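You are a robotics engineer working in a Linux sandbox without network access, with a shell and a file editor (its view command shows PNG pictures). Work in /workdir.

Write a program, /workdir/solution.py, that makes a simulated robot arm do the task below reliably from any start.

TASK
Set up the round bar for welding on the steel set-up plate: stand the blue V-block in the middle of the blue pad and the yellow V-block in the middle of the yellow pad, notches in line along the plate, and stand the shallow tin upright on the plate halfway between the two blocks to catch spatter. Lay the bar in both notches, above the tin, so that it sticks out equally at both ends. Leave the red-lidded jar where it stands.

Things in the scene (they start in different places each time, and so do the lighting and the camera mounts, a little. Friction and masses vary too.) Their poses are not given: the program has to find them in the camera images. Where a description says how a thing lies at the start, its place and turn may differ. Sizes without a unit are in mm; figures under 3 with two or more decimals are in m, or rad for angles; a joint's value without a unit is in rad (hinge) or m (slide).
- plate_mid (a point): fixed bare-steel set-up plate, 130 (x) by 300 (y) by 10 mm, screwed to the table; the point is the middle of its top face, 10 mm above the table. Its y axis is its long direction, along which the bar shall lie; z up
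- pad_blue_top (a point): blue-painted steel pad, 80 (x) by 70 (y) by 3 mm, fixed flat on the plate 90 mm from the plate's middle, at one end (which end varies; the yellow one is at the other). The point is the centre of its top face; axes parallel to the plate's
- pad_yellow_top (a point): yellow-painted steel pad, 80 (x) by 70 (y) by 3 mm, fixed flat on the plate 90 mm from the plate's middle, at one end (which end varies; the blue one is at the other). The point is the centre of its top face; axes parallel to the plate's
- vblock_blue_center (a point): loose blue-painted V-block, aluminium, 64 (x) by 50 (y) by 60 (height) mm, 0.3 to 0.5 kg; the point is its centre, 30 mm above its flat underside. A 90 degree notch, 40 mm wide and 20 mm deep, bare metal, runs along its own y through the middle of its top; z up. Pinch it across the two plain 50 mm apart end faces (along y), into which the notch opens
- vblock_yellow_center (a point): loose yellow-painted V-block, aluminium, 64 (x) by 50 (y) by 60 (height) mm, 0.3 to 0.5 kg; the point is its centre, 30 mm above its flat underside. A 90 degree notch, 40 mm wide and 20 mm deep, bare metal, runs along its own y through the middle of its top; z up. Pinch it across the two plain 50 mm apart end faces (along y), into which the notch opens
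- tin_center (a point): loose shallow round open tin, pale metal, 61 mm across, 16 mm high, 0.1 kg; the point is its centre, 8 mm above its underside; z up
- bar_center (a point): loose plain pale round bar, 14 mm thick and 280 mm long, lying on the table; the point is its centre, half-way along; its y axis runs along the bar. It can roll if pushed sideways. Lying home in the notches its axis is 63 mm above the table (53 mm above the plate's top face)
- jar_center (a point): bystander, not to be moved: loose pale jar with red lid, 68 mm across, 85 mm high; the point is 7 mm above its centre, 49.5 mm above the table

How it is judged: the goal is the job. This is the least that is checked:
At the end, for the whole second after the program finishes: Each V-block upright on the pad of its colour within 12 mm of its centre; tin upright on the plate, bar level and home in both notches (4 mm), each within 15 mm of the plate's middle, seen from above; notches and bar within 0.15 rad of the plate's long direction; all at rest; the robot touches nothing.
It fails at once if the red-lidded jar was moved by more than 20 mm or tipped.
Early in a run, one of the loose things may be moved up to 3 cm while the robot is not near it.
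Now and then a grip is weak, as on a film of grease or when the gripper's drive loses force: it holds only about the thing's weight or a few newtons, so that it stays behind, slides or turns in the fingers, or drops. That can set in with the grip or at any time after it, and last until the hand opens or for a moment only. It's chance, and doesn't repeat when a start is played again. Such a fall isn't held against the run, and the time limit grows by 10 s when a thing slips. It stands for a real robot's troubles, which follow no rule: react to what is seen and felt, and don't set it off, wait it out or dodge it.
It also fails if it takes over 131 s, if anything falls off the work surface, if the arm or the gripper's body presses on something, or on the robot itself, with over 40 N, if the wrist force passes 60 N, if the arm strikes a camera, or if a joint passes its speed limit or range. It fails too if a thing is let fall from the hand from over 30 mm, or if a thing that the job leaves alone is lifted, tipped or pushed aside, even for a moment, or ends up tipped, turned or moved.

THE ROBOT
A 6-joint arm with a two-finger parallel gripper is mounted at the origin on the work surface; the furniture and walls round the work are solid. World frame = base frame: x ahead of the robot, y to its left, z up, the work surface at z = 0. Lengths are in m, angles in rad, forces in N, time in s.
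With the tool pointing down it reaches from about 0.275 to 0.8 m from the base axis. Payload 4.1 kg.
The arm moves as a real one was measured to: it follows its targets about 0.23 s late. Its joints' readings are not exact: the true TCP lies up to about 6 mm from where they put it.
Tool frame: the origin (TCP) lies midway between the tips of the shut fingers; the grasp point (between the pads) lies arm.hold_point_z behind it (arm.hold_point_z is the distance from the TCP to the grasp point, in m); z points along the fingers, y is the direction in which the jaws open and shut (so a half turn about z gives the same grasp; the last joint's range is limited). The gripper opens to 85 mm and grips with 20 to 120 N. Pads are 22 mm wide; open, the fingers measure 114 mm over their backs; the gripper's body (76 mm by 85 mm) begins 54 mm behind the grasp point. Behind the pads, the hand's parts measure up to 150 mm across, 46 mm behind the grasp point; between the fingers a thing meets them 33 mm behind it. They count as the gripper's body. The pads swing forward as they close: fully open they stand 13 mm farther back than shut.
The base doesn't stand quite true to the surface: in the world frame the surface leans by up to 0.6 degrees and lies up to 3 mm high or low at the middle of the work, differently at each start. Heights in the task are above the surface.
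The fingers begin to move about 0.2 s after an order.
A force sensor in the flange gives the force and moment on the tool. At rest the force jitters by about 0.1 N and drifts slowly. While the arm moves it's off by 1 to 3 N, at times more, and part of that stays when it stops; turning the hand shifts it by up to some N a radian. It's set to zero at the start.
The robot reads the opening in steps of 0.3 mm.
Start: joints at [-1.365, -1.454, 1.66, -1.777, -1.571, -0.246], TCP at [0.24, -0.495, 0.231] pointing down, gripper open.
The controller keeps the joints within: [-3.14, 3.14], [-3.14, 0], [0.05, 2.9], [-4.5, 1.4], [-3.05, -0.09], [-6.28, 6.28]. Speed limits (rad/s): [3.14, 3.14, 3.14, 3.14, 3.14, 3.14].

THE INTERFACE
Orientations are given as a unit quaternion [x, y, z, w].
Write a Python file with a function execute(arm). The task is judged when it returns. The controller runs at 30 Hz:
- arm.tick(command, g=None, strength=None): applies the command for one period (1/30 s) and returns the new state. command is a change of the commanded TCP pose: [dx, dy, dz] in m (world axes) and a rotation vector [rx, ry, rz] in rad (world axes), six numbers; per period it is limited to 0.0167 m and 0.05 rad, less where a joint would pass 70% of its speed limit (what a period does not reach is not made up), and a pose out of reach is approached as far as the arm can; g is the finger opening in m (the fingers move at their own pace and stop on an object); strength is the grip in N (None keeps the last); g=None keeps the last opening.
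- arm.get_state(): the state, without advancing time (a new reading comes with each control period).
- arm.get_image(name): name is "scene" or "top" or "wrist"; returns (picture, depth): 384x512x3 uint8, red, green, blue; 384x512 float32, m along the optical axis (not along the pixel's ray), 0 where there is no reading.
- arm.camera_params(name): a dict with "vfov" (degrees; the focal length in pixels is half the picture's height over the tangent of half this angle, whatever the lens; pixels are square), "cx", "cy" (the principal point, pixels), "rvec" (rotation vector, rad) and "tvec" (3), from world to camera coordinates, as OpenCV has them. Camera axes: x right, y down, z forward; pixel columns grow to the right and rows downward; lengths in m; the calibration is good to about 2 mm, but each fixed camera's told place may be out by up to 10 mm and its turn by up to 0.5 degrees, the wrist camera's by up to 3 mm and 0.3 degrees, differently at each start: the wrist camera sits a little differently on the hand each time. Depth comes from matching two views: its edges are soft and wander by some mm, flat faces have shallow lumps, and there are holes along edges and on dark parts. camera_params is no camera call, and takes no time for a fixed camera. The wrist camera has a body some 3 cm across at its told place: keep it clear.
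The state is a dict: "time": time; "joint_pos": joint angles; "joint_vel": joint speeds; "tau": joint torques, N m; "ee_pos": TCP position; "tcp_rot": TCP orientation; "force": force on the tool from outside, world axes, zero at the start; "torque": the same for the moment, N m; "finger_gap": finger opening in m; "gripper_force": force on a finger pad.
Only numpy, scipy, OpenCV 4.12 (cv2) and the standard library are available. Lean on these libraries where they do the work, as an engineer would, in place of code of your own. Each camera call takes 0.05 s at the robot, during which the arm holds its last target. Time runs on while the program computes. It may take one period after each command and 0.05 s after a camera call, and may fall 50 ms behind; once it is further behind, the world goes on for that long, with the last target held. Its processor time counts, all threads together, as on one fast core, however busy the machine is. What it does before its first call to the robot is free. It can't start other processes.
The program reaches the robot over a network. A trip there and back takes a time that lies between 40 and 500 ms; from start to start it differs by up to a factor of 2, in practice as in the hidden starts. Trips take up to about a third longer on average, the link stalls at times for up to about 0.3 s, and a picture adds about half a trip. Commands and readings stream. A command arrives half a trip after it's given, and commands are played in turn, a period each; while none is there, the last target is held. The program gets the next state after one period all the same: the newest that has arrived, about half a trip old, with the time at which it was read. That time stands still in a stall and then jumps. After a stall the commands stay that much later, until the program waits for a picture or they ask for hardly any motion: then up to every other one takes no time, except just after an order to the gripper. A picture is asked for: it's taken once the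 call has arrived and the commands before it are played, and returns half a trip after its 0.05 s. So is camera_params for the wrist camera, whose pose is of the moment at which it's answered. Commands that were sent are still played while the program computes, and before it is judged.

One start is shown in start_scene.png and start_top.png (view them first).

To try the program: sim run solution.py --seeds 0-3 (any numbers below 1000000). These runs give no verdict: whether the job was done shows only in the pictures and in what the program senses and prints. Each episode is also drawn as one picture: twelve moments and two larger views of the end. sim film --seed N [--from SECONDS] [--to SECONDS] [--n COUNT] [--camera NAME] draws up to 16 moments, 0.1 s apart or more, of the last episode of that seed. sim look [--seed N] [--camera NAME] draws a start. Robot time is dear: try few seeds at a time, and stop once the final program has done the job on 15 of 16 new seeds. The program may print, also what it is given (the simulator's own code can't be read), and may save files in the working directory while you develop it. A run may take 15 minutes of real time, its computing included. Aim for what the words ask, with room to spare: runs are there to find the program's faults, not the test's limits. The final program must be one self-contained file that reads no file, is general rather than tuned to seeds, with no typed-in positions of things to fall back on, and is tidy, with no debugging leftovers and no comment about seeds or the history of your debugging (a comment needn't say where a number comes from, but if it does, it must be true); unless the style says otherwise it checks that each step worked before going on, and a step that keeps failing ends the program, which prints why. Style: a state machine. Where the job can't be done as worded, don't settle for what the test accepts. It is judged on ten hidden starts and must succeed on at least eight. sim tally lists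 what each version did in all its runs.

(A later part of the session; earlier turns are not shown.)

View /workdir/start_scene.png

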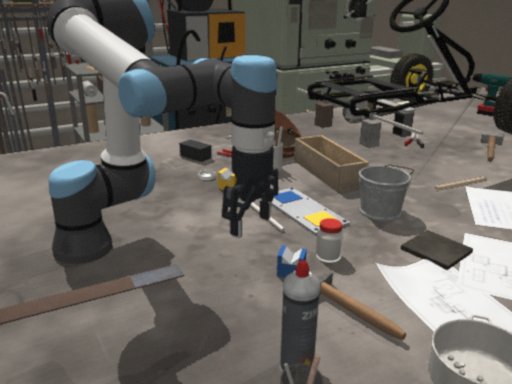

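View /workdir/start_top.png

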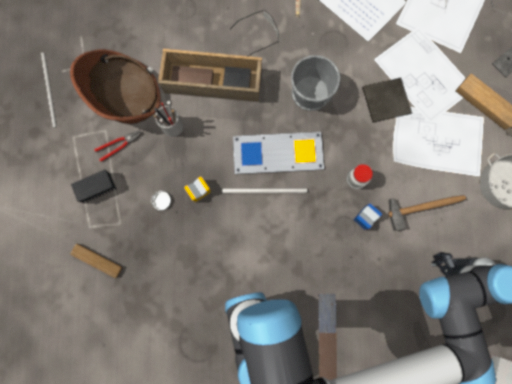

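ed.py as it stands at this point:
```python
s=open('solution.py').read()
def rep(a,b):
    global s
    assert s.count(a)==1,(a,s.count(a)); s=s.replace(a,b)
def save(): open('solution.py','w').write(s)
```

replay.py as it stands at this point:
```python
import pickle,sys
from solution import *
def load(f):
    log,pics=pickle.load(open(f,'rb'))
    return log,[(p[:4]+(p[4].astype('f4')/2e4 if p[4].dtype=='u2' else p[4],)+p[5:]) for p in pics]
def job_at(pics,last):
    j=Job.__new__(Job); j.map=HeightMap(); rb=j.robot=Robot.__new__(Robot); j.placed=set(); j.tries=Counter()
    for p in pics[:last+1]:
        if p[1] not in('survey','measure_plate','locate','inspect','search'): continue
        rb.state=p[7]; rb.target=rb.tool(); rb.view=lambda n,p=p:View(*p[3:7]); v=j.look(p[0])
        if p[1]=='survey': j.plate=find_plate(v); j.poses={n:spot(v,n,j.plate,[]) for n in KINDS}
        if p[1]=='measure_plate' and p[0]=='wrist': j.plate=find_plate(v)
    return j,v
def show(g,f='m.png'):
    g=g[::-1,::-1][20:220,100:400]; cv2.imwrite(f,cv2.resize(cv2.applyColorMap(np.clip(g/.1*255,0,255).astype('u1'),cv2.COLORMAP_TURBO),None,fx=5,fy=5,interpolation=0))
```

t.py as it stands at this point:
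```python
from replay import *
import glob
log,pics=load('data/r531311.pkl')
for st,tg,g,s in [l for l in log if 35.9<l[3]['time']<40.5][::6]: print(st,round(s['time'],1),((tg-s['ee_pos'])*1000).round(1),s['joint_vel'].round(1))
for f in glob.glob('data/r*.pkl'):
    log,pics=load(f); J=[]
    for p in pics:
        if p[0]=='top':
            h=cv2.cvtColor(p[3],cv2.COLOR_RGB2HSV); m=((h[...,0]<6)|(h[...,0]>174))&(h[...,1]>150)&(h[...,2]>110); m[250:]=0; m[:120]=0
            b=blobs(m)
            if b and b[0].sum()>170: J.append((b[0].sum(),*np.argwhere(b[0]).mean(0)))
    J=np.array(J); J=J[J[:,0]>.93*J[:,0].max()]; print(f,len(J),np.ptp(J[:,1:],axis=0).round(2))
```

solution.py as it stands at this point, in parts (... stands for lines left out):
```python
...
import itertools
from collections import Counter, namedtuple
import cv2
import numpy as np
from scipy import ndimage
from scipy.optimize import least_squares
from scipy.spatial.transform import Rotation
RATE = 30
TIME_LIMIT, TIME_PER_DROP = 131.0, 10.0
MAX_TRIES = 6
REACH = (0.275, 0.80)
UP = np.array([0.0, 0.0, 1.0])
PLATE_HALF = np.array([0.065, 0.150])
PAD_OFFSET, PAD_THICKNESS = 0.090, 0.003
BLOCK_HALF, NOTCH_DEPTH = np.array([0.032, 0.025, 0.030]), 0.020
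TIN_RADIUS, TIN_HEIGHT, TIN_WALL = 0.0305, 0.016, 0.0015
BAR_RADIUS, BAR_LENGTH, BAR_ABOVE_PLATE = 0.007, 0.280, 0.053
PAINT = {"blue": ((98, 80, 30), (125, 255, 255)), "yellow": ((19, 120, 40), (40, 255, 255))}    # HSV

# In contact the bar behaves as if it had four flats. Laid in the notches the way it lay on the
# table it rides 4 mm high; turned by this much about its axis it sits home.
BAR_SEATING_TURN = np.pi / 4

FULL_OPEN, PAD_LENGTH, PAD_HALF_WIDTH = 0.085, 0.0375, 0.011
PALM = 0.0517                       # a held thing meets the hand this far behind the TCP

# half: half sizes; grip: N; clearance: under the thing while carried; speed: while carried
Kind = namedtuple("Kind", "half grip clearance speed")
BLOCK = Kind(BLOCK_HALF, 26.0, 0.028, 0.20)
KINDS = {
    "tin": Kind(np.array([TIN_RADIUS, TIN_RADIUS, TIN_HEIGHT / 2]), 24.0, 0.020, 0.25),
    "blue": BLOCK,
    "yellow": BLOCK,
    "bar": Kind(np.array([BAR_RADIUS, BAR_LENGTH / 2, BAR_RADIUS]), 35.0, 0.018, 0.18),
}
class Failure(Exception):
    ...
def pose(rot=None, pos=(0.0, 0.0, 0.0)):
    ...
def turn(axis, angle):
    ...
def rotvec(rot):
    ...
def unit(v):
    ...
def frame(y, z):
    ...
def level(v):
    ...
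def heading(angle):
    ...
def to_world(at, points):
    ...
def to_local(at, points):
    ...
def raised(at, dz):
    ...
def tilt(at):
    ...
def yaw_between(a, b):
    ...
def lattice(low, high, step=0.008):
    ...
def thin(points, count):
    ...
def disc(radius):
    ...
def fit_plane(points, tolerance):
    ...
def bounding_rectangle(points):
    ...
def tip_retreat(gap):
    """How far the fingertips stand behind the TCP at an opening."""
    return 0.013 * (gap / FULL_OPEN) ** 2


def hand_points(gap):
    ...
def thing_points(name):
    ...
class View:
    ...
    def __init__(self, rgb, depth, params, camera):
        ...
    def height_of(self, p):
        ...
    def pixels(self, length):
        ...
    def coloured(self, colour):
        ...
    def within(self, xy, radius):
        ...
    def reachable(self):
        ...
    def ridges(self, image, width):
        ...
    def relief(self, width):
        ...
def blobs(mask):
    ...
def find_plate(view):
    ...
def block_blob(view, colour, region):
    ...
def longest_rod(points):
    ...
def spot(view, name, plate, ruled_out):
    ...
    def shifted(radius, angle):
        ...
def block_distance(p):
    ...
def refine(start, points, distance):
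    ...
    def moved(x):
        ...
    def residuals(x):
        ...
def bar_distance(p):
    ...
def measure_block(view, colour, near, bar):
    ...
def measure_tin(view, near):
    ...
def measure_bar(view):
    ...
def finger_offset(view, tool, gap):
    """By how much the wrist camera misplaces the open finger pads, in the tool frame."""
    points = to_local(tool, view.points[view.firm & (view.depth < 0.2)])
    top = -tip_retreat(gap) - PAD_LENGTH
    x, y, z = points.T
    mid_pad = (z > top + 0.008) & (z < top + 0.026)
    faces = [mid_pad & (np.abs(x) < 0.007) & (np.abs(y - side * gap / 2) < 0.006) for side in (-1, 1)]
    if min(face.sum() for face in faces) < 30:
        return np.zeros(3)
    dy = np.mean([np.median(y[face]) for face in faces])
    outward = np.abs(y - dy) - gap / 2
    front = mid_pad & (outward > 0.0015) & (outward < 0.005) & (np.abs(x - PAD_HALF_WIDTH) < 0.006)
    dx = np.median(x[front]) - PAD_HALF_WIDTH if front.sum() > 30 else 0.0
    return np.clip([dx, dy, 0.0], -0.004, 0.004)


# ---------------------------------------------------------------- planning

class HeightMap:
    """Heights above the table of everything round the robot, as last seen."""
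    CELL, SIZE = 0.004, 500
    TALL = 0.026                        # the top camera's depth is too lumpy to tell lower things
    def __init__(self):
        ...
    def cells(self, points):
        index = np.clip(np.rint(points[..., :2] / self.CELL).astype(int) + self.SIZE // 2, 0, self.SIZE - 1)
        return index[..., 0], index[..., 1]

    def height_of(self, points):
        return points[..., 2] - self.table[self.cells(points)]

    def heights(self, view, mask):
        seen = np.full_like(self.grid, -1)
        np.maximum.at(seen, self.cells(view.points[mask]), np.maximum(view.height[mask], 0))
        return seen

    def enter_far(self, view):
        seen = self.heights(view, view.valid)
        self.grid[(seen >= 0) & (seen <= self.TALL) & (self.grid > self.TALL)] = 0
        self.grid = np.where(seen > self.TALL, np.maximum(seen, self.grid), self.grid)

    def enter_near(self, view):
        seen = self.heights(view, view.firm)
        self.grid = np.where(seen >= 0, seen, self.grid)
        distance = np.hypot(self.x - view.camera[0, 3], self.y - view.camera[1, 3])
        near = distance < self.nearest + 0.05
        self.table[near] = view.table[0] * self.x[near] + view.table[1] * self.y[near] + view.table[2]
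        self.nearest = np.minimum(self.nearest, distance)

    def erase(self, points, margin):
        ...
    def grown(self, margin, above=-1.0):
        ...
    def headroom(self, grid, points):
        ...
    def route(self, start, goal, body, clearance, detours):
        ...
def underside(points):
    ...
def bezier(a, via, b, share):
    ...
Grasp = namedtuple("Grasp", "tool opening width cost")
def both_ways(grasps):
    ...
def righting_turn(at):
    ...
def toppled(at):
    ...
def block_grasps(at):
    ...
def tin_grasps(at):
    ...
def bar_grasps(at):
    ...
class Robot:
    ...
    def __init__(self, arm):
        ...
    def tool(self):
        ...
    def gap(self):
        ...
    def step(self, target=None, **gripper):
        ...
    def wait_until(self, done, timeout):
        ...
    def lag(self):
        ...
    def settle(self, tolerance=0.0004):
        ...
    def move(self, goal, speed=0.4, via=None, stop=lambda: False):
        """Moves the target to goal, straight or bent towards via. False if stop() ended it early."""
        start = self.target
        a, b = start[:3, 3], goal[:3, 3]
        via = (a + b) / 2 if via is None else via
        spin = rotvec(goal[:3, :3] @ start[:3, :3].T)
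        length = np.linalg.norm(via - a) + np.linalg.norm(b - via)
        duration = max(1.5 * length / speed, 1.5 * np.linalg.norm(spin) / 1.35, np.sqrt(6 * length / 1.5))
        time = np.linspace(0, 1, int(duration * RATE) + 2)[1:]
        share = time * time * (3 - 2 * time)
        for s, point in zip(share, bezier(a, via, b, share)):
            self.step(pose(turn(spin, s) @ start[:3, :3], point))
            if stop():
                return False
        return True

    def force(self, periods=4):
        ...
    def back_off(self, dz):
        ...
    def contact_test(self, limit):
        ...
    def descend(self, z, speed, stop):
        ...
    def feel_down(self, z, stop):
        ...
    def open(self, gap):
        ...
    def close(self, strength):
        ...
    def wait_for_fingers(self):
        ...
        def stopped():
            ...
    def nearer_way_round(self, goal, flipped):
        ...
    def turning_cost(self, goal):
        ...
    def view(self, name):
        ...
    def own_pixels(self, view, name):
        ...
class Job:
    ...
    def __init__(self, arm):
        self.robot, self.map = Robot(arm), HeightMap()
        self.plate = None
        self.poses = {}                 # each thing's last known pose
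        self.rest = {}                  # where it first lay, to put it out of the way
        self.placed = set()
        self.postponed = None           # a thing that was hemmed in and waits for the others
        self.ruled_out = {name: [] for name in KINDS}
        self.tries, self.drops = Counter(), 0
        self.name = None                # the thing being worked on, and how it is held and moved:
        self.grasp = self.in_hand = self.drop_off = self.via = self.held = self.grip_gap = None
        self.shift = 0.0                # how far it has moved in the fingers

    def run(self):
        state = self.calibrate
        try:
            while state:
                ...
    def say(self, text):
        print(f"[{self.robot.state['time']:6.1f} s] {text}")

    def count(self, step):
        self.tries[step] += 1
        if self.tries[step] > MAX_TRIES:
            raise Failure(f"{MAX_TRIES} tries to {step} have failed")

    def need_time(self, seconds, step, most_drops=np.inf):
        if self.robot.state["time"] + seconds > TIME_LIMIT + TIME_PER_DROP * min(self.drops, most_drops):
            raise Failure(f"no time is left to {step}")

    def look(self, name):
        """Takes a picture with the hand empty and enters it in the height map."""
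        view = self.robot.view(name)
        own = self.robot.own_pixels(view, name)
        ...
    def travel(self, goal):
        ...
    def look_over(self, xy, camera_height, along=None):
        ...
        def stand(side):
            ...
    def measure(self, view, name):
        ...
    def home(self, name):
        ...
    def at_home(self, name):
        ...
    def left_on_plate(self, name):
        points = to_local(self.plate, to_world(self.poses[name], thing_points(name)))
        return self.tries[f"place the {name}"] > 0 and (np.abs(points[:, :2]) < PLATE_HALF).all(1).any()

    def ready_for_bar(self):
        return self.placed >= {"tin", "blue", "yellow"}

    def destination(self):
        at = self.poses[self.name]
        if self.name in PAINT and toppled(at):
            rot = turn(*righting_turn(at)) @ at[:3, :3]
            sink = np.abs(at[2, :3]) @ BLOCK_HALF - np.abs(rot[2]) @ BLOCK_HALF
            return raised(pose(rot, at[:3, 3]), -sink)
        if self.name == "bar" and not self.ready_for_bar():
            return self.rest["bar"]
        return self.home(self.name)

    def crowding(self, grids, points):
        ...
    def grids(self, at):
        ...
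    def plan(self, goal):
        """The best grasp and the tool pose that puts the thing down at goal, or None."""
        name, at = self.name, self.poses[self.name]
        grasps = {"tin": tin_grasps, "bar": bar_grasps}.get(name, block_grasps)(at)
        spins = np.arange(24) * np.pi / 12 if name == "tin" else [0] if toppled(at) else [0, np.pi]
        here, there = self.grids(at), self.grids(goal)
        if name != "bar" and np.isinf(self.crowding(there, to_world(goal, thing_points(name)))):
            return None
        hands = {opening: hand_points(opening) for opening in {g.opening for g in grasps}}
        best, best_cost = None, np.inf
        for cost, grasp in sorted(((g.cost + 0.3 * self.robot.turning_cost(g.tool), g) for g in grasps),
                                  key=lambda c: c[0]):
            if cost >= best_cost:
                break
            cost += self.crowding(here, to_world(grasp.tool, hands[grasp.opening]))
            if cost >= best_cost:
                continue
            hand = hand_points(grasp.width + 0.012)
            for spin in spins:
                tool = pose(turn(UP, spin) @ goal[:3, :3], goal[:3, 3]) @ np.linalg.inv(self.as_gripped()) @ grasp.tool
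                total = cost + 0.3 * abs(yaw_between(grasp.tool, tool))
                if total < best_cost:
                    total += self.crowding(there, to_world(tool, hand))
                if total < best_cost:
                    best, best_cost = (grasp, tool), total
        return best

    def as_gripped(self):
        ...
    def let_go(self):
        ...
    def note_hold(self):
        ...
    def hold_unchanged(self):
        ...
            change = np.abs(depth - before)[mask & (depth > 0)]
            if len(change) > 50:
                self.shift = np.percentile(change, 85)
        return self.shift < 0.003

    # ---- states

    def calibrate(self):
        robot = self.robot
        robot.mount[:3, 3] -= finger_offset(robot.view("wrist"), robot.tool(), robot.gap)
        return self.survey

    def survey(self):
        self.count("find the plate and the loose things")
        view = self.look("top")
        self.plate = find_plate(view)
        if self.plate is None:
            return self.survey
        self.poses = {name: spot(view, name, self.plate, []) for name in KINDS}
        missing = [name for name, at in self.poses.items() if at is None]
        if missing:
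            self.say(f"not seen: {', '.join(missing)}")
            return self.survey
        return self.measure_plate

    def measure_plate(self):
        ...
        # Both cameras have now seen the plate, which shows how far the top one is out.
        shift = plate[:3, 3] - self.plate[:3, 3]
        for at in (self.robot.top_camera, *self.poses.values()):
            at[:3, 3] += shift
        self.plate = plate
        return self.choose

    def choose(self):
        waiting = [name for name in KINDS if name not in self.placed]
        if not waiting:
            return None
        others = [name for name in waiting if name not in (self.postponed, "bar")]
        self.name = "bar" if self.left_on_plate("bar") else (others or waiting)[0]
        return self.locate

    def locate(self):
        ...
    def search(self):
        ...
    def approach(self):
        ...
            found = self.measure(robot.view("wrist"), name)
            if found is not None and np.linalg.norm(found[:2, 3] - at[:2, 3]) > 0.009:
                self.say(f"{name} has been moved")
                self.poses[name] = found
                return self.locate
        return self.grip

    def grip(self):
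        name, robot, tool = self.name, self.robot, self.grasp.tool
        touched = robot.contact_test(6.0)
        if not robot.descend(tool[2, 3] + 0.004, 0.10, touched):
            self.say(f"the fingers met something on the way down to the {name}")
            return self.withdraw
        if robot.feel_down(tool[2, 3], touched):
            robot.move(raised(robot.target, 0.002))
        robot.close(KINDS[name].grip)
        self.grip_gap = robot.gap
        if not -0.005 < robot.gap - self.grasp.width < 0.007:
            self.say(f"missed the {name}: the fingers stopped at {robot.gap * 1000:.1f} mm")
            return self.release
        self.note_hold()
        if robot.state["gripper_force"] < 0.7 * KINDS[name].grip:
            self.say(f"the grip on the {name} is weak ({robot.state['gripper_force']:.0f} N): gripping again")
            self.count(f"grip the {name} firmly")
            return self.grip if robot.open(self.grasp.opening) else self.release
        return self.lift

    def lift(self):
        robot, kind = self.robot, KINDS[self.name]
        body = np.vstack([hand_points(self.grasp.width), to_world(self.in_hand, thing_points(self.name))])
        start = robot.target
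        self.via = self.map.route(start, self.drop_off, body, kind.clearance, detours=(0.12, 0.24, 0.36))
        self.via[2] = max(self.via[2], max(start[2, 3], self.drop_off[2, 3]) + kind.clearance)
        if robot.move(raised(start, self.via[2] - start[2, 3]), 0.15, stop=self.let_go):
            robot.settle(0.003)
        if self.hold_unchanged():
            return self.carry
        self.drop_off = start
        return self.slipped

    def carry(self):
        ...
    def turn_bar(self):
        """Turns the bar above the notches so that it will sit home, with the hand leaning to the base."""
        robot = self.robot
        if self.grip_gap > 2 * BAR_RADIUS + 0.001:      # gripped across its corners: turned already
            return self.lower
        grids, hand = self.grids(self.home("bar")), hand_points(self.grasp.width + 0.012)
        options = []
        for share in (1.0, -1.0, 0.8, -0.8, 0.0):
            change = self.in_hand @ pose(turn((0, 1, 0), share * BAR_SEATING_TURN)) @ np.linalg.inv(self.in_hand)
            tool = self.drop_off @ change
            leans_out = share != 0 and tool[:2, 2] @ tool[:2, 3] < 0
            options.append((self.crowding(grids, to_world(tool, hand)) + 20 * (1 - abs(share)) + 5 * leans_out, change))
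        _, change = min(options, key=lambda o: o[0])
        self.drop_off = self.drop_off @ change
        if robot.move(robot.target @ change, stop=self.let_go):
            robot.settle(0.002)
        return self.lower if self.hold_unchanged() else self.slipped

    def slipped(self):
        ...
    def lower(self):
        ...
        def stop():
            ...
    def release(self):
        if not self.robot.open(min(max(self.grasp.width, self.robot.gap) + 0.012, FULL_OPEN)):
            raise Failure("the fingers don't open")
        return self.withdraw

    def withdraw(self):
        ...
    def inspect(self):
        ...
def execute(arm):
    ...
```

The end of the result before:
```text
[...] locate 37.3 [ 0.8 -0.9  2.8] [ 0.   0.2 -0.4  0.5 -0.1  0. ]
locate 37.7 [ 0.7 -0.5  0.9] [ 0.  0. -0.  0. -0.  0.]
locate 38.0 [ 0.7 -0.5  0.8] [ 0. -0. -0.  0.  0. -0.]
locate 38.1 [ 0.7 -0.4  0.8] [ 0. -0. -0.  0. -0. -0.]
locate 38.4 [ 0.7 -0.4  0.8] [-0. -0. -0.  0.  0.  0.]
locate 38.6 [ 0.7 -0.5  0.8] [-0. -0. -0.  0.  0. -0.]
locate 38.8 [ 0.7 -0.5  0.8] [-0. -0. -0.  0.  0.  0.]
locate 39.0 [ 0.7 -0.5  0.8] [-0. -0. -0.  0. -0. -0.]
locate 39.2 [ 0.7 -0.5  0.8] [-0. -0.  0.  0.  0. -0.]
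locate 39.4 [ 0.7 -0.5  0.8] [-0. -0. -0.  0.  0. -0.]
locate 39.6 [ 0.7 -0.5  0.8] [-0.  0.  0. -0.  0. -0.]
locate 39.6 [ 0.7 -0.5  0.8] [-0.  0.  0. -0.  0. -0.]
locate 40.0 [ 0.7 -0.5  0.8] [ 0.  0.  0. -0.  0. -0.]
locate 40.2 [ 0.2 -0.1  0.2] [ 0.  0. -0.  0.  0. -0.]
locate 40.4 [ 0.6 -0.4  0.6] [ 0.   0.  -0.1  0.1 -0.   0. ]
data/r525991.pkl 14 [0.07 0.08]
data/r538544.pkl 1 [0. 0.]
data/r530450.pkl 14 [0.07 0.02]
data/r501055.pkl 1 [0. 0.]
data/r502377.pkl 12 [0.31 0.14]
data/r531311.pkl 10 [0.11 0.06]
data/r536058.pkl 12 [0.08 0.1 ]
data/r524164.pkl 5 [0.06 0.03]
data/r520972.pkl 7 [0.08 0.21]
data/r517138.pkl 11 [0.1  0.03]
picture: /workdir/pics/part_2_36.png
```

```bash
cd /workdir; python3 - <<'E'
from ed import *
rep('''        duration = max(1.5 * length / speed, 1.5 * np.linalg.norm(spin) / 1.35, np.sqrt(6 * length / 1.5))
''','''        turning = max(np.linalg.norm(spin) / 1.35, np.linalg.norm(spin[:2]) / 0.95)
        duration = max(1.5 * length / speed, 1.5 * turning, 2 * np.sqrt(length))
''')
save()
E
cat > t.py <<'E'
from replay import *
for f in ['data/r502377.pkl','data/r531311.pkl']:
  log,pics=load(f)
  for p in pics:
    if p[0]=='top':
        h=cv2.cvtColor(p[3],cv2.COLOR_RGB2HSV); m=((h[...,0]<6)|(h[...,0]>174))&(h[...,1]>150)&(h[...,2]>110); m[250:]=0; m[:120]=0
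        b=blobs(m); print(round(p[7]['time'],1),p[2],b[0].sum(),np.argwhere(b[0]).mean(0).round(2))
E
python3 t.py
```

View /workdir/pics/part_2_36.png

```text
0.4 None 228 [146.1  144.06]
3.3 None 231 [146.04 144.05]
5.7 tin 232 [146.11 144.08]
17.9 tin 230 [146.12 144.11]
20.1 blue 229 [146.13 144.08]
27.7 blue 229 [146.13 144.08]
41.1 blue 220 [145.84 143.98]
42.8 yellow 171 [144.78 145.27]
58.6 yellow 230 [146.13 144.12]
60.3 yellow 230 [146.11 144.07]
62.1 bar 232 [146.15 144.05]
78.8 bar 230 [146.12 144.11]
79.6 bar 233 [146.08 144.1 ]
0.4 None 252 [207.9  173.12]
3.6 None 251 [207.92 173.11]
6.3 tin 252 [207.9  173.13]
19.0 tin 248 [207.98 173.08]
20.9 blue 79 [149.3 115.9]
37.6 blue 252 [207.89 173.09]
43.2 yellow 253 [207.87 173.11]
59.9 yellow 251 [207.93 173.14]
61.5 yellow 253 [207.87 173.11]
63.5 bar 196 [208.51 171.53]
85.2 bar 252 [207.89 173.09]
86.0 bar 252 [207.89 173.09]
```

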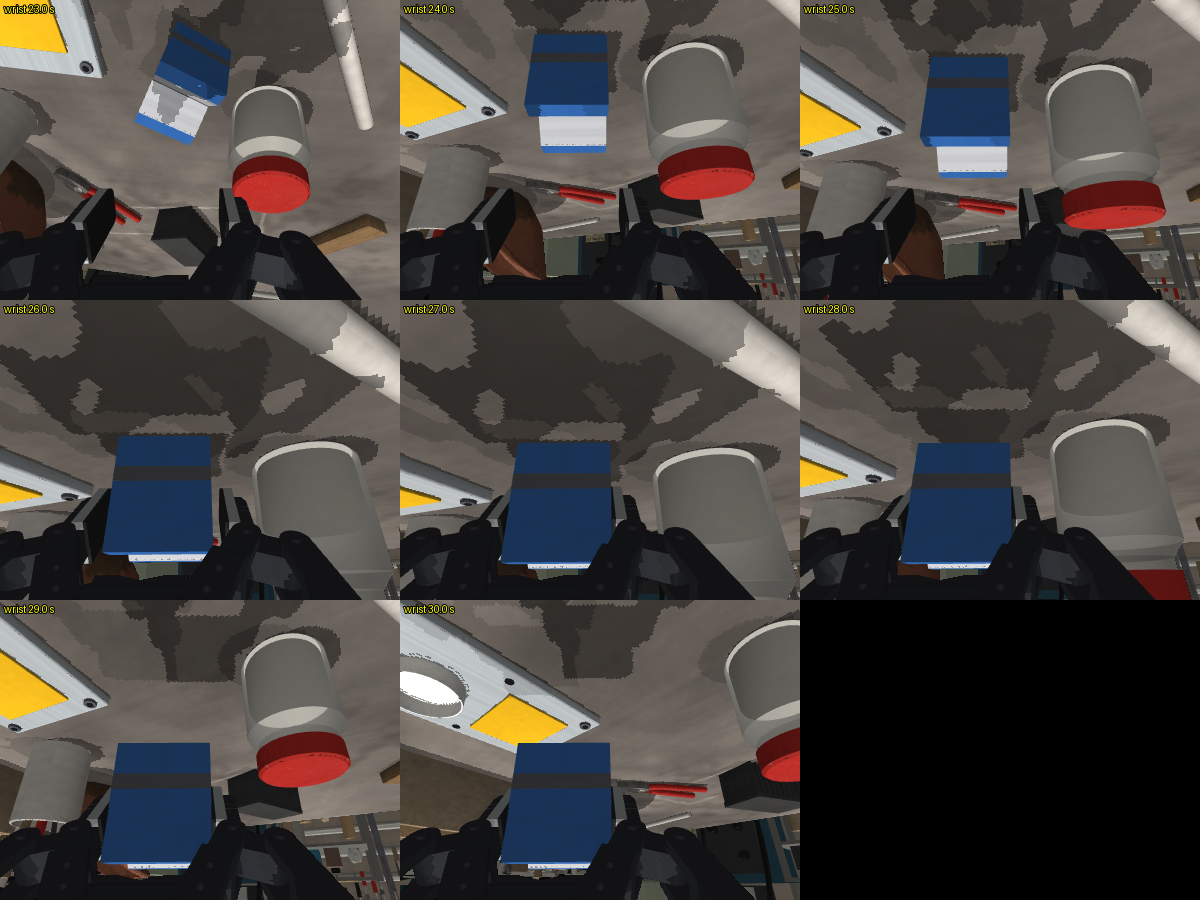

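```bash
cd /workdir; python3 - <<'E'
from ed import *
rep('''        self.ruled_out = {name: [] for name in KINDS}
''','''        self.ruled_out = {name: [] for name in KINDS}   # where it was last looked for in vain
''')
rep('''        self.name = None                # the thing being worked on, and how it is held and moved:
        self.grasp = self.in_hand = self.drop_off = self.via = self.held = self.grip_gap = None
''','''        self.name = None                # the thing being worked on
        self.grasp = None
        self.in_hand = None             # its pose in the tool frame
        self.drop_off = None            # the tool pose that puts it down
        self.via = None                 # the bend point of the way there
        self.held = None                # its pixels and the depth picture just after gripping
        self.grip_gap = None            # the opening just after gripping
''')
rep('''                tool = pose(turn(UP, spin) @ goal[:3, :3], goal[:3, 3]) @ np.linalg.inv(self.as_gripped()) @ grasp.tool
''','''                tool = pose(turn(UP, spin) @ goal[:3, :3], goal[:3, 3]) @ tool_on_thing
''')
rep('''            hand = hand_points(grasp.width + 0.012)
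''','''            hand = hand_points(grasp.width + RELEASE_PLAY)
            tool_on_thing = np.linalg.inv(self.as_gripped()) @ grasp.tool
''')
rep("hand_points(self.grasp.width + 0.012)","hand_points(self.grasp.width + RELEASE_PLAY)")
rep("self.robot.gap) + 0.012, FULL","self.robot.gap) + RELEASE_PLAY, FULL")
rep('''behind the TCP

# half''','''behind the TCP
RELEASE_PLAY = 0.012                # the fingers open by this much to let go

# half''')
rep('''            options.append((self.crowding(grids, to_world(tool, hand)) + 20 * (1 - abs(share)) + 5 * leans_out, change))
''','''            cost = self.crowding(grids, to_world(tool, hand)) + 20 * (1 - abs(share)) + 5 * leans_out
            options.append((cost, change))
''')
rep('''    def need_time(self, seconds, step, most_drops=np.inf):
''','''    def need_time(self, seconds, step, most_drops=np.inf):
        """Ends the job unless that much time is left, counting the extra time for so many drops."""
''')
rep('''    def destination(self):
''','''    def destination(self):
        """Where the thing goes next: a toppled block is first righted where it lies."""
''')
rep('''    def calibrate(self):
''','''    def calibrate(self):
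        """Corrects the wrist camera's told place by where it sees the fingers."""
''')
rep('''    def survey(self):
''','''    def survey(self):
        """Finds everything roughly with the top camera."""
''')
rep('''    def choose(self):
''','''    def choose(self):
        """Takes the next thing that isn't in place; the bar first if it is in the way."""
''')
rep('''    def grip(self):
''','''    def grip(self):
        """Goes down round the thing, shuts the fingers and checks their opening and force."""
''')
rep('''    def lift(self):
''','''    def lift(self):
        """Plans the way, lifts to its height and checks that the thing has come along."""
''')
save()
E
awk 'length>120' solution.py; python3 -m pyflakes solution.py 2>&1 | head; sed -n 1,55p solution.py; for s in 1001 1002 1003 1004; do sim run solution.py --seeds $s > f$s.txt & done; wait; cat f100[1-4].txt
```

```text
"""Sets up a round bar for welding: tin and V-blocks onto the plate, the bar into the notches.

The top camera finds things roughly; the wrist camera measures each one before it is
gripped and again after it is put down. Grasps and paths are checked against a height
map. The sequence is the state machine in class Job. Poses are 4x4 matrices; m, rad, N, s.
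"""
import itertools
from collections import Counter, namedtuple

import cv2
import numpy as np
from scipy import ndimage
from scipy.optimize import least_squares
from scipy.spatial.transform import Rotation

RATE = 30
TIME_LIMIT, TIME_PER_DROP = 131.0, 10.0
MAX_TRIES = 6
REACH = (0.275, 0.80)
UP = np.array([0.0, 0.0, 1.0])

PLATE_HALF = np.array([0.065, 0.150])
PAD_OFFSET, PAD_THICKNESS = 0.090, 0.003
BLOCK_HALF, NOTCH_DEPTH = np.array([0.032, 0.025, 0.030]), 0.020
TIN_RADIUS, TIN_HEIGHT, TIN_WALL = 0.0305, 0.016, 0.0015
BAR_RADIUS, BAR_LENGTH, BAR_ABOVE_PLATE = 0.007, 0.280, 0.053
PAINT = {"blue": ((98, 80, 30), (125, 255, 255)), "yellow": ((19, 120, 40), (40, 255, 255))}    # HSV

# In contact the bar behaves as if it had four flats. Laid in the notches the way it lay on the
# table it rides 4 mm high; turned by this much about its axis it sits home.
BAR_SEATING_TURN = np.pi / 4

FULL_OPEN, PAD_LENGTH, PAD_HALF_WIDTH = 0.085, 0.0375, 0.011
PALM = 0.0517                       # a held thing meets the hand this far behind the TCP
RELEASE_PLAY = 0.012                # the fingers open by this much to let go

# half: half sizes; grip: N; clearance: under the thing while carried; speed: while carried
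Kind = namedtuple("Kind", "half grip clearance speed")
BLOCK = Kind(BLOCK_HALF, 26.0, 0.028, 0.20)
KINDS = {
    "tin": Kind(np.array([TIN_RADIUS, TIN_RADIUS, TIN_HEIGHT / 2]), 24.0, 0.020, 0.25),
    "blue": BLOCK,
    "yellow": BLOCK,
    "bar": Kind(np.array([BAR_RADIUS, BAR_LENGTH / 2, BAR_RADIUS]), 35.0, 0.018, 0.18),
}


class Failure(Exception):
    """The job can't go on; the message says why."""


# ---------------------------------------------------------------- geometry

def pose(rot=None, pos=(0.0, 0.0, 0.0)):
    out = np.eye(4)
seed 1001: ran (80.33 s, 0.31 s of it while the program computed)
  peaks (forces smoothed over 0.04 s; joint_speed as a share of its limit): {'wrist_N': 21.82, 'joint_speed': 0.41}
  printed:
    [  19.3 s] tin is [-0.3 -0.1  0.5] mm from its place
    [  37.9 s] blue is [-0.6 -0.2  0.2] mm from its place, 0.004 rad askew
    [  56.8 s] yellow is [-0.2 -0.5 -0.4] mm from its place, 0.005 rad askew
    [  58.4 s] tin is [-0.2 -0.2  0.4] mm from its place
    [  58.4 s] blue is [-2.1 -1.9  0.1] mm from its place, 0.006 rad askew
    [  58.4 s] yellow is [ 0.3  0.4 -0. ] mm from its place, 0.006 rad askew
    [  78.1 s] bar is [ 0.2 -0.9 -0.2] mm from its place, 0.006 rad askew
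    [  78.9 s] tin is [-0.2 -0.3  0.5] mm from its place
    [  78.9 s] blue is [-3.2 -1.8 -0.1] mm from its place, 0.024 rad askew
    [  78.9 s] yellow is [ 0.3  0.7 -0.1] mm from its place, 0.010 rad askew
    [  78.9 s] bar is [ 0.6 -0.9 -0.2] mm from its place, 0.003 rad askew
    [  78.9 s] done: everything was seen in its place
seed 1001 drawn, picture: /workdir/pics/film_21_1001.png
1 run
seed 1002: ran (79.37 s, 0.23 s of it while the program computed)
  peaks (forces smoothed over 0.04 s; joint_speed as a share of its limit): {'wrist_N': 22.54, 'joint_speed': 0.48}
  printed:
    [  19.8 s] tin is [1.4 1.4 0.5] mm from its place
    [  37.9 s] blue is [ 0.2  0.9 -0.6] mm from its place, 0.007 rad askew
    [  55.3 s] yellow is [0.4 0.9 0.5] mm from its place, 0.021 rad askew
    [  57.0 s] tin is [1.1 1.9 0.4] mm from its place
    [  57.0 s] blue is [-1.   0.5  0.1] mm from its place, 0.005 rad askew
    [  57.0 s] yellow is [ 0.9  2.9 -0.1] mm from its place, 0.007 rad askew
    [  77.1 s] bar is [ 3.1  0.3 -0.2] mm from its place, 0.008 rad askew
    [  77.9 s] tin is [2.3 0.5 0.5] mm from its place
    [  77.9 s] blue is [ 2.4 -1.  -0.3] mm from its place, 0.023 rad askew
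    [  77.9 s] yellow is [3.5 0.3 0.3] mm from its place, 0.021 rad askew
    [  77.9 s] bar is [ 0.4  2.4 -0.2] mm from its place, 0.002 rad askew
    [  77.9 s] done: everything was seen in its place
seed 1002 drawn, picture: /workdir/pics/film_22_1002.png
1 run
seed 1003: ran (90.5 s, 0.49 s of it while the program computed)
  peaks (forces smoothed over 0.04 s; joint_speed as a share of its limit): {'wrist_N': 35.56, 'joint_speed': 0.44}
  printed:
    [  18.3 s] tin is [-1.3 -1.4  0.7] mm from its place
    [  26.8 s] blue has shifted in the fingers: setting it down
    [  48.6 s] blue is [-1.2 -1.   1.1] mm from its place, 0.014 rad askew
    [  66.6 s] yellow is [-0.3 -1.4 -0.4] mm from its place, 0.006 rad askew
    [  68.2 s] tin is [-1.1 -1.7  0.7] mm from its place
    [  68.2 s] blue is [-2.2 -2.8  0.2] mm from its place, 0.008 rad askew
    [  68.2 s] yellow is [ 0.5 -0.4  0.1] mm from its place, 0.013 rad askew
    [  88.2 s] bar is [-0.3 -0.7 -0. ] mm from its place, 0.004 rad askew
    [  89.1 s] tin is [-0.7 -2.1  0.7] mm from its place
    [  89.1 s] blue is [-3.  -2.5  0.2] mm from its place, 0.011 rad askew
    [  89.1 s] yellow is [ 0.4 -0.4  0. ] mm from its place, 0.007 rad askew
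    [  89.1 s] bar is [ 0.2 -0.7  0. ] mm from its place, 0.006 rad askew
    [  89.1 s] done: everything was seen in its place
seed 1003 drawn, picture: /workdir/pics/film_20_1003.png
1 run
seed 1004: ran (81.11 s, 0.6 s of it while the program computed)
  peaks (forces smoothed over 0.04 s; joint_speed as a share of its limit): {'wrist_N': 17.99, 'joint_speed': 0.48}
  printed:
    [  18.1 s] tin is [0.7 1.2 0.5] mm from its place
    [  20.4 s] no room for the hand at the blue or its place
    [  22.6 s] tin is [1.  1.2 0.4] mm from its place
    [  39.7 s] yellow is [0.3 1.3 0.2] mm from its place, 0.008 rad askew
    [  57.6 s] blue is [ 0.3  1.2 -0.6] mm from its place, 0.009 rad askew
    [  59.2 s] tin is [0.4 1.2 0.5] mm from its place
    [  59.2 s] blue is [-0.4 -0.6 -0.1] mm from its place, 0.010 rad askew
    [  59.2 s] yellow is [1.8 2.7 0. ] mm from its place, 0.014 rad askew
    [  78.9 s] bar is [ 3.6 -0.2 -0.3] mm from its place, 0.001 rad askew
    [  79.7 s] tin is [1.5 0.7 0.6] mm from its place
    [  79.7 s] blue is [ 2.8 -1.   0. ] mm from its place, 0.022 rad askew
    [  79.7 s] yellow is [ 5.2  2.  -0.2] mm from its place, 0.010 rad askew
    [  79.7 s] bar is [ 0.1  0.4 -0.3] mm from its place, 0.002 rad askew
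    [  79.7 s] done: everything was seen in its place
seed 1004 drawn, picture: /workdir/pics/film_19_1004.png
1 run
```

View /workdir/pics/film_19_1004.png

```bash
cd /workdir; sim film --seed 1004 --from 20 --to 41 --n 8 --camera wrist;  sim film --seed 1003 --from 24.5 --to 33 --n 12 --camera wrist
```

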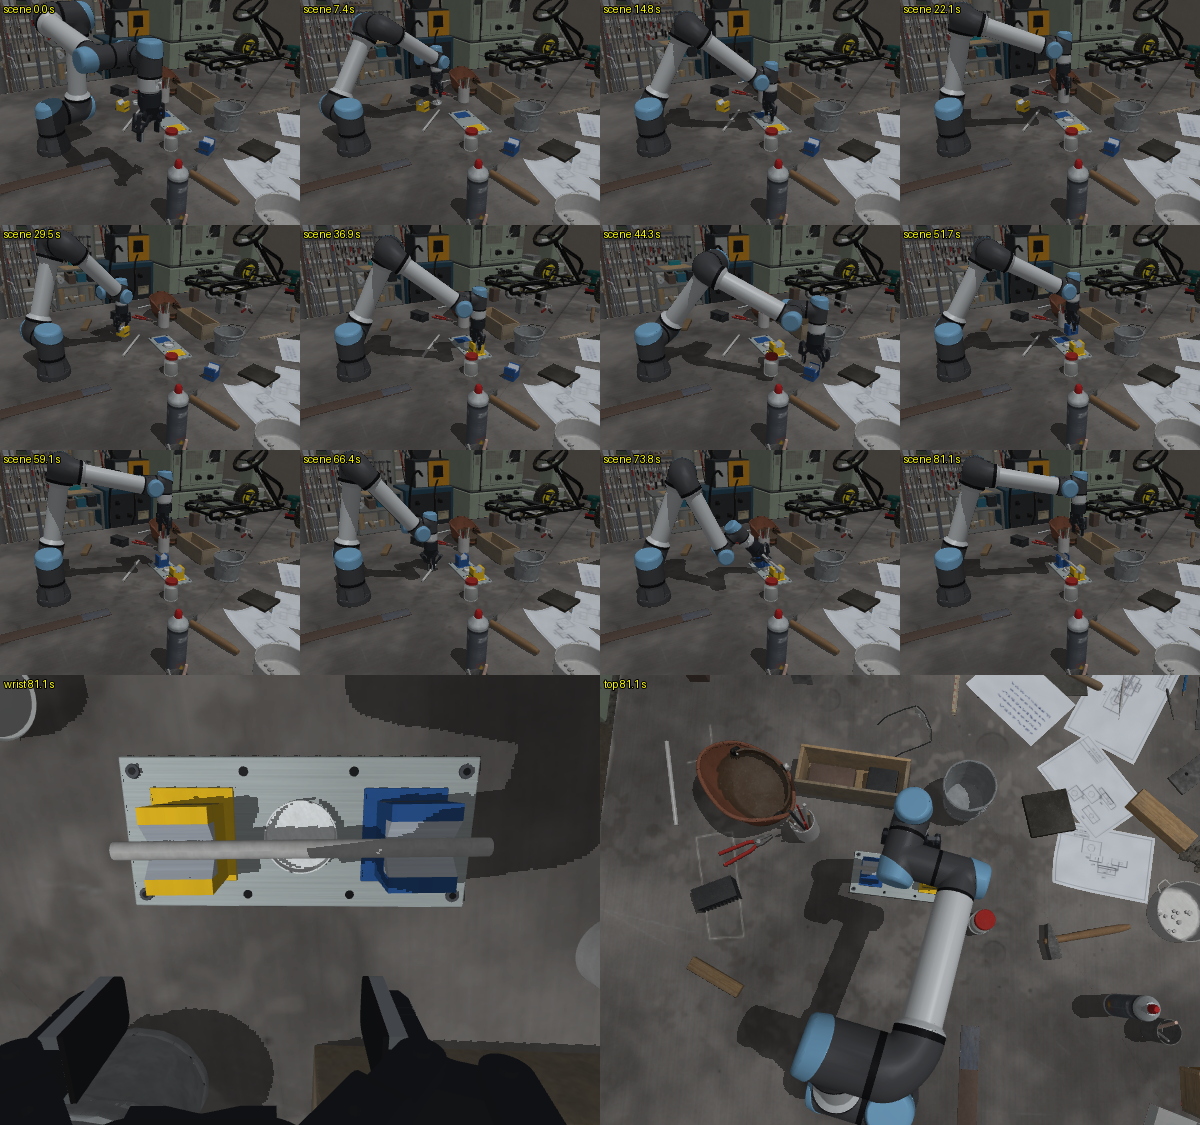

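```text
picture: /workdir/pics/part_3_1004.png
picture: /workdir/pics/part_4_1003.png
```

```bash
cd /workdir; cat > hook2.py <<'E'

def hook(j):
    pl=j.plan
    def plan(goal):
        r=pl(goal)
        if j.name=='blue':
            print('plan',r is not None); pickle.dump((j.map.grid,j.map.table,j.poses,goal),open('data/map.pkl','wb')); raise Failure('dev stop')
        return r
    j.plan=plan
E
cat solution.py tail.py hook2.py > dev.py; sim run dev.py --seeds 1004; cat > t.py <<'E'
from replay import *
g,t,P,goal=pickle.load(open('data/map.pkl','rb')); show(g); m=HeightMap(); i,k=m.cells(goal[:3,3]); np.set_printoptions(linewidth=200)
print((g[i-12:i+13,k-12:k+13]*1000).astype(int), goal[2,3]-.03-t[i,k])
E
python3 t.py
```

View /workdir/m.png

```text
seed 1004: ran (21.84 s, 0.23 s of it while the program computed)
  peaks (forces smoothed over 0.04 s; joint_speed as a share of its limit): {'wrist_N': 16.89, 'joint_speed': 0.26}
  printed:
        tin at [0.586 0.33  0.016] cost 0.0 open 0.085 lean 0.0 gap 0.0589 gf 26.7 dz 0.0
        carry z 0.035
        lowered dz 0.6 shift 1.3
    [  18.1 s] tin is [0.9 1.3 0.3] mm from its place
    plan False
    [  20.4 s] FAIL approach: dev stop
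    calibrate@0.0 survey@0.2 measure_plate@0.4 choose@3.6 locate@3.6 approach@5.9 grip@7.5 lift@10.2 carry@10.9 lower@13.6 release@15.7 withdraw@16.1 locate@16.7 choose@18.1 locate@18.1 approach@20.4
    data/r539693.pkl
seed 1004 drawn, picture: /workdir/pics/film_23_1004.png
1 run
[[10 11 11 11 11 10 11 11 11 10 11 11 11 11 11 11 10 11 10 10 10 10 11 13 14]
 [10 10 12 11 11 11 11 12 11 11 11 11 11 11 11 11 12 11 11 11 11 10 11 14 14]
 [10 10 11 11 14 13 12 13 13 11 11 13 11 11 12 11 11 11 11 11 11 10 11 11 11]
 [11 11 11 12 14 13 14 14 14 13 13 13 13 14 14 14 13 13 14 13 12 12 11 10 10]
 [11 11 11 12 13 14 14 13 13 13 14 14 14 13 14 14 13 14 13 14 14 12 11 10 11]
 [11 11 11 14 13 14 14 13 14 14 14 13 14 14 13 26 14 13 14 14 13 12 11 11 11]
 [11 11 11 12 14 14 14 14 14 14 14 13 14 14 14 14 14 14 13 13 14 12 11 10 11]
 [11 11 10 13 14 14 14 14 14 14 14 13 14 14 15 14 14 15 14 14 14 12 11 10 11]
 [10 10 10 14 13 14 14 14 14 14 14 13 14 14 14 14 14 14 13 14 14 12 11 11 11]
 [11 11 11 13 14 14 13 14 15 13 13 14 14 13 14 14 14 13 13 14 13 11 10 11 11]
 [11 10 11 13 14 14 14 15 14 13 14 14 14 14 14 14 14 14 13 14 14 11 11 10 11]
 [11 11 11 14 13 14 15 14 13 14 14 14 14 14 15 14 13 15 13 14 14 11 11 11 11]
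 [11 10 10 13 14 14 14 14 14 14 14 14 14 14 14 14 13 13 14 14 13 11 11 10 10]
 [11 10 10 14 14 14 14 14 14 14 13 14 14 14 14 13 14 13 14 13 12 11 11 11 11]
 [10 10 11 13 14 14 13 14 14 14 13 14 14 13 13 13 13 14 13 14 12 12 11 11 11]
 [11 11 11 13 14 15 14 14 14 13 13 14 14 13 13 13 14 13 14 13 13 11 11 12 10]
 [11 11 13 13 14 14 13 14 13 14 14 14 14 13 14 14 14 14 14 13 13 11 10 11 11]
 [11 11 13 14 13 14 13 14 14 14 14 14 14 13 14 13 15 14 14 13 12 10 11 11 11]
 [11 11 12 13 14 14 14 13 14 14 14 15 15 14 13 14 14 14 14 14 12 11 11 11 10]
 [11 11 13 14 14 14 14 15 14 14 14 14 14 13 13 13 13 13 14 14 12 11 11 11 10]
 [11 10 13 14 14 14 14 13 14 14 14 14 14 14 14 14 14 13 14 14 11 11 12 11 11]
 [10 11 13 14 14 14 14 14 14 14 14 14 14 14 13 14 14 13 14 14 11 10 11 11 10]
 [11 11 12 13 12 13 13 13 14 14 14 14 14 14 14 13 14 14 14 14 11 11 12 12 11]
 [11 11 11 11 10 10 12 11 11 12 11 11 11 11 12 12 13 12 12 13 11 12 11 11 11]
 [11 11 10 11 11 11 11 10 11 11 10 11 11 11 11 11 11 11 11 11 12 11 11 11 11]] 0.013024990090467398
```

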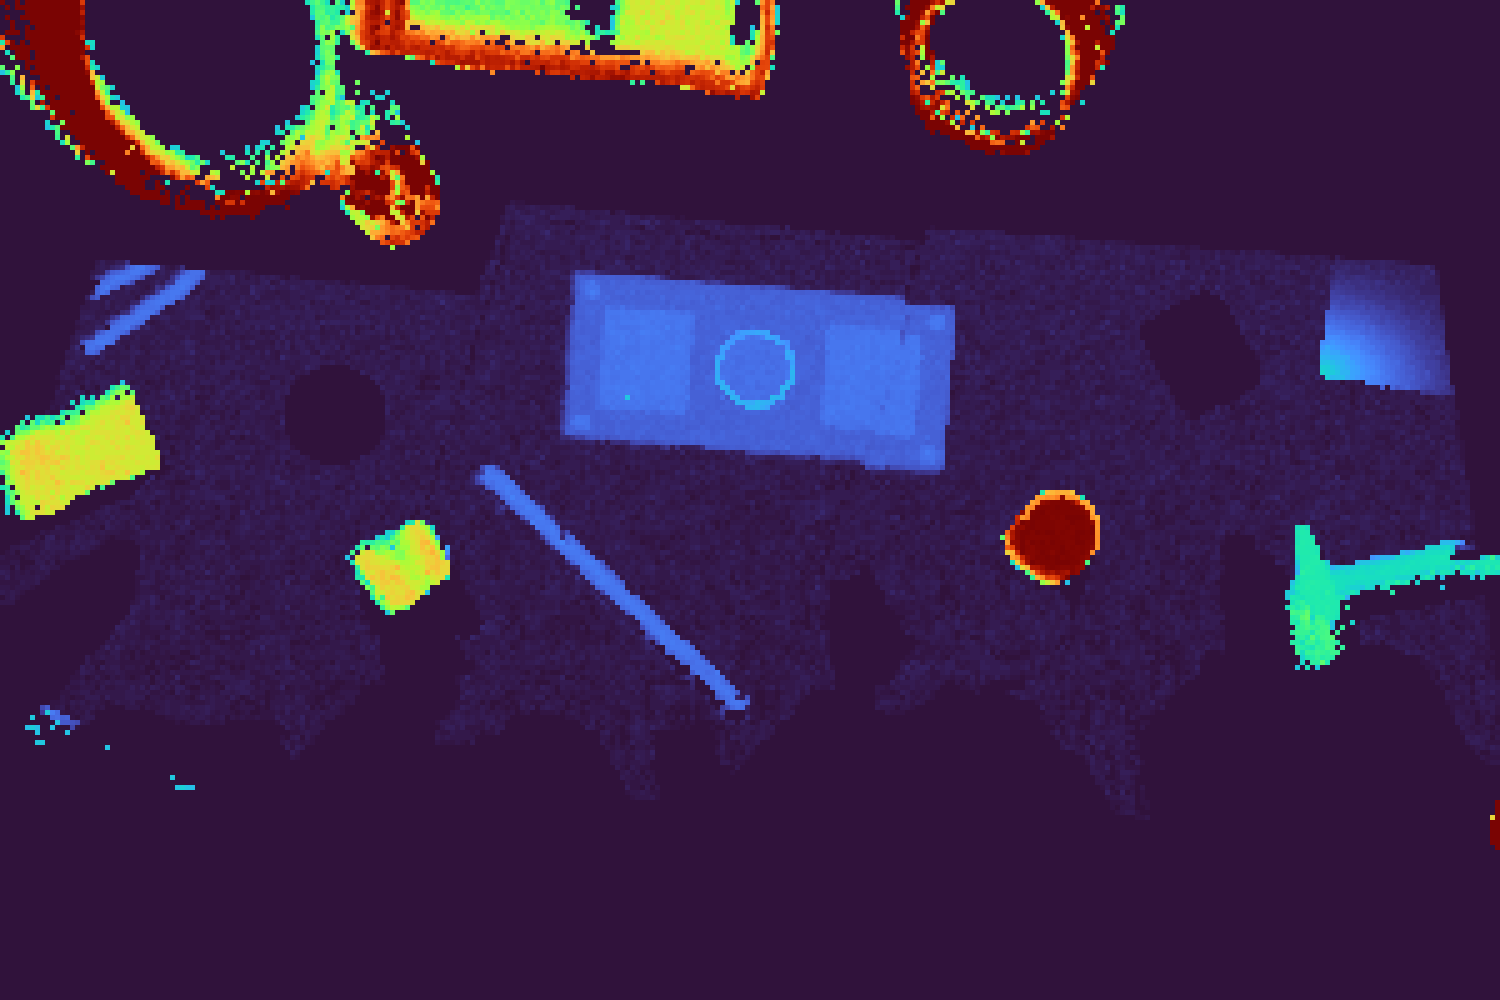

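```bash
cd /workdir; python3 - <<'E'
from ed import *
rep("TALL = 0.026                        # the top camera's depth is too lumpy to tell lower things","LOW, TALL = 0.022, 0.032            # the top camera's lumpy depth only tells low from tall")
rep('''    def heights(self, view, mask):
        seen = np.full_like(self.grid, -1)
        np.maximum.at(seen, self.cells(view.points[mask]), np.maximum(view.height[mask], 0))
        return seen''','''    def highest(self, points, heights):
        """The greatest height in each cell, -1 where there is no point."""
        seen = np.full_like(self.grid, -1)
        np.maximum.at(seen, self.cells(points), np.maximum(heights, 0))
        return seen''')
rep('''        seen = self.heights(view, view.valid)
        self.grid[(seen >= 0) & (seen <= self.TALL) &''','''        seen = self.highest(view.points[view.valid], cv2.medianBlur(view.height, 3)[view.valid])
        self.grid[(seen >= 0) & (seen < self.LOW) &''')
rep("self.heights(view, view.firm)","self.highest(view.points[view.firm], view.height[view.firm])")
save()
E
cat > t.py <<'E'
from replay import *
import glob
for f in glob.glob('data/r*.pkl'):
    log,pics=load(f)
    if pics[0][1]!='calibrate': continue
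    j,v=job_at(pics,3); v=View(*pics[2][3:7]); L=to_local(j.plate,v.points); m=(abs(L[...,:2])<PLATE_HALF-.01).all(-1)&v.valid&~j.robot.own_pixels(v,'top')
    v=View(*pics[1][3:7]); L=to_local(j.plate,v.points); m=(abs(L[...,:2])<PLATE_HALF-.01).all(-1)&v.valid
    print(f,v.height[m].max().round(4),cv2.medianBlur(v.height,3)[m].max().round(4))
E
python3 t.py; for b in 0 4; do for k in 1 2 3 4; do s=$((2000+b+k)); sim run solution.py --seeds $s > f$s.txt & done; wait; done
cat > summ.sh <<'E'
for f in "$@"; do head -2 $f | tr '\n' ' ' | sed 's/(forces.*limit)//'; echo; grep '^    ' $f | head -n -5 | grep -E -v 'from its place(, [0-9.]+ rad askew)?$'; grep '^    ' $f | tail -5; done
E
sh summ.sh f200[1-8].txt
```

```text
data/r525991.pkl 0.0212 0.0159
data/r530450.pkl 0.0234 0.0187
data/r502377.pkl 0.024 0.0172
data/r539693.pkl 0.0232 0.0188
data/r531311.pkl 0.024 0.0186
data/r536058.pkl 0.0219 0.0171
data/r524164.pkl 0.0246 0.0185
data/r520972.pkl 0.026 0.0184
data/r517138.pkl 0.0231 0.0182
seed 2001: ran (79.28 s, 0.63 s of it while the program computed)   peaks : {'wrist_N': 21.08, 'joint_speed': 0.49} 
    [  77.8 s] tin is [-1.  -0.9  0.7] mm from its place
    [  77.8 s] blue is [-4.1 -2.1 -0.1] mm from its place, 0.004 rad askew
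    [  77.8 s] yellow is [-3.   0.8 -0. ] mm from its place, 0.006 rad askew
    [  77.8 s] bar is [ 0.4 -1.  -0.4] mm from its place, 0.001 rad askew
    [  77.8 s] done: everything was seen in its place
seed 2002: ran (72.68 s, 0.47 s of it while the program computed)   peaks : {'wrist_N': 14.7, 'joint_speed': 0.48} 
    [  71.3 s] tin is [ 0.6 -1.3  0.6] mm from its place
    [  71.3 s] blue is [-0.5 -2.3  0. ] mm from its place, 0.007 rad askew
    [  71.3 s] yellow is [ 0.4 -1.  -0. ] mm from its place, 0.004 rad askew
    [  71.3 s] bar is [ 0.1  0.4 -0.1] mm from its place, 0.007 rad askew
    [  71.3 s] done: everything was seen in its place
seed 2003: ran (79.63 s, 0.35 s of it while the program computed)   peaks : {'wrist_N': 17.05, 'joint_speed': 0.48} 
    [  78.2 s] tin is [-0.2 -0.7  0.4] mm from its place
    [  78.2 s] blue is [ 1.2 -1.5 -0.8] mm from its place, 0.010 rad askew
    [  78.2 s] yellow is [2.4 1.5 0.3] mm from its place, 0.010 rad askew
    [  78.2 s] bar is [ 0.3  1.8 -0.5] mm from its place, 0.003 rad askew
    [  78.2 s] done: everything was seen in its place
seed 2004: ran (74.9 s, 0.43 s of it while the program computed)   peaks : {'wrist_N': 31.36, 'joint_speed': 0.44} 
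    [  73.4 s] tin is [0.4 0.2 0.5] mm from its place
    [  73.4 s] blue is [-1.2 -0.9  0.6] mm from its place, 0.020 rad askew
    [  73.4 s] yellow is [ 0.6  1.8 -0.6] mm from its place, 0.030 rad askew
    [  73.4 s] bar is [ 0.3  0.3 -0.2] mm from its place, 0.001 rad askew
    [  73.4 s] done: everything was seen in its place
seed 2005: ran (88.94 s, 0.48 s of it while the program computed)   peaks : {'wrist_N': 16.64, 'joint_speed': 0.61} 
    [  43.5 s] the grip on the yellow is weak (15 N): gripping again
    [  66.2 s] bar has slipped out of the fingers
    [  87.5 s] tin is [-1.6  1.   0.3] mm from its place
    [  87.5 s] blue is [ 1.2 -0.7  0.1] mm from its place, 0.013 rad askew
    [  87.5 s] yellow is [ 2.9  1.8 -0.1] mm from its place, 0.005 rad askew
    [  87.5 s] bar is [ 0.  3. -0.] mm from its place, 0.002 rad askew
    [  87.5 s] done: everything was seen in its place
seed 2006: ran (77.24 s, 0.33 s of it while the program computed)   peaks : {'wrist_N': 19.87, 'joint_speed': 0.49} 
    [  10.4 s] the grip on the tin is weak (4 N): gripping again
    [  16.6 s] tin has shifted in the fingers: setting it down
    [  75.8 s] tin is [0.1 2.3 0.4] mm from its place
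    [  75.8 s] blue is [ 0.5  0.4 -0. ] mm from its place, 0.017 rad askew
    [  75.8 s] yellow is [ 2.5  3.8 -0.1] mm from its place, 0.011 rad askew
    [  75.8 s] bar is [ 0.2  0.9 -0.4] mm from its place, 0.002 rad askew
    [  75.8 s] done: everything was seen in its place
seed 2007: ran (82.28 s, 0.62 s of it while the program computed)   peaks : {'wrist_N': 16.92, 'joint_speed': 0.45} 
    [  44.2 s] yellow has slipped out of the fingers
    [  80.8 s] tin is [0.7 0.6 0.8] mm from its place
    [  80.8 s] blue is [ 1.3 -0.8  0.2] mm from its place, 0.009 rad askew
    [  80.8 s] yellow is [2.5 1.5 0.1] mm from its place, 0.003 rad askew
    [  80.8 s] bar is [-0.7 -1.7 -0.1] mm from its place, 0.004 rad askew
    [  80.8 s] done: everything was seen in its place
seed 2008: ran (78.15 s, 0.47 s of it while the program computed)   peaks : {'wrist_N': 19.04, 'joint_speed': 0.43} 
    [  76.7 s] tin is [-0.5 -1.9  0.6] mm from its place
    [  76.7 s] blue is [-1.8 -1.9 -0. ] mm from its place, 0.009 rad askew
    [  76.7 s] yellow is [-0.9  0.4 -0. ] mm from its place, 0.007 rad askew
    [  76.7 s] bar is [-0.1 -0.4 -0.2] mm from its place, 0.003 rad askew
    [  76.7 s] done: everything was seen in its place
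```

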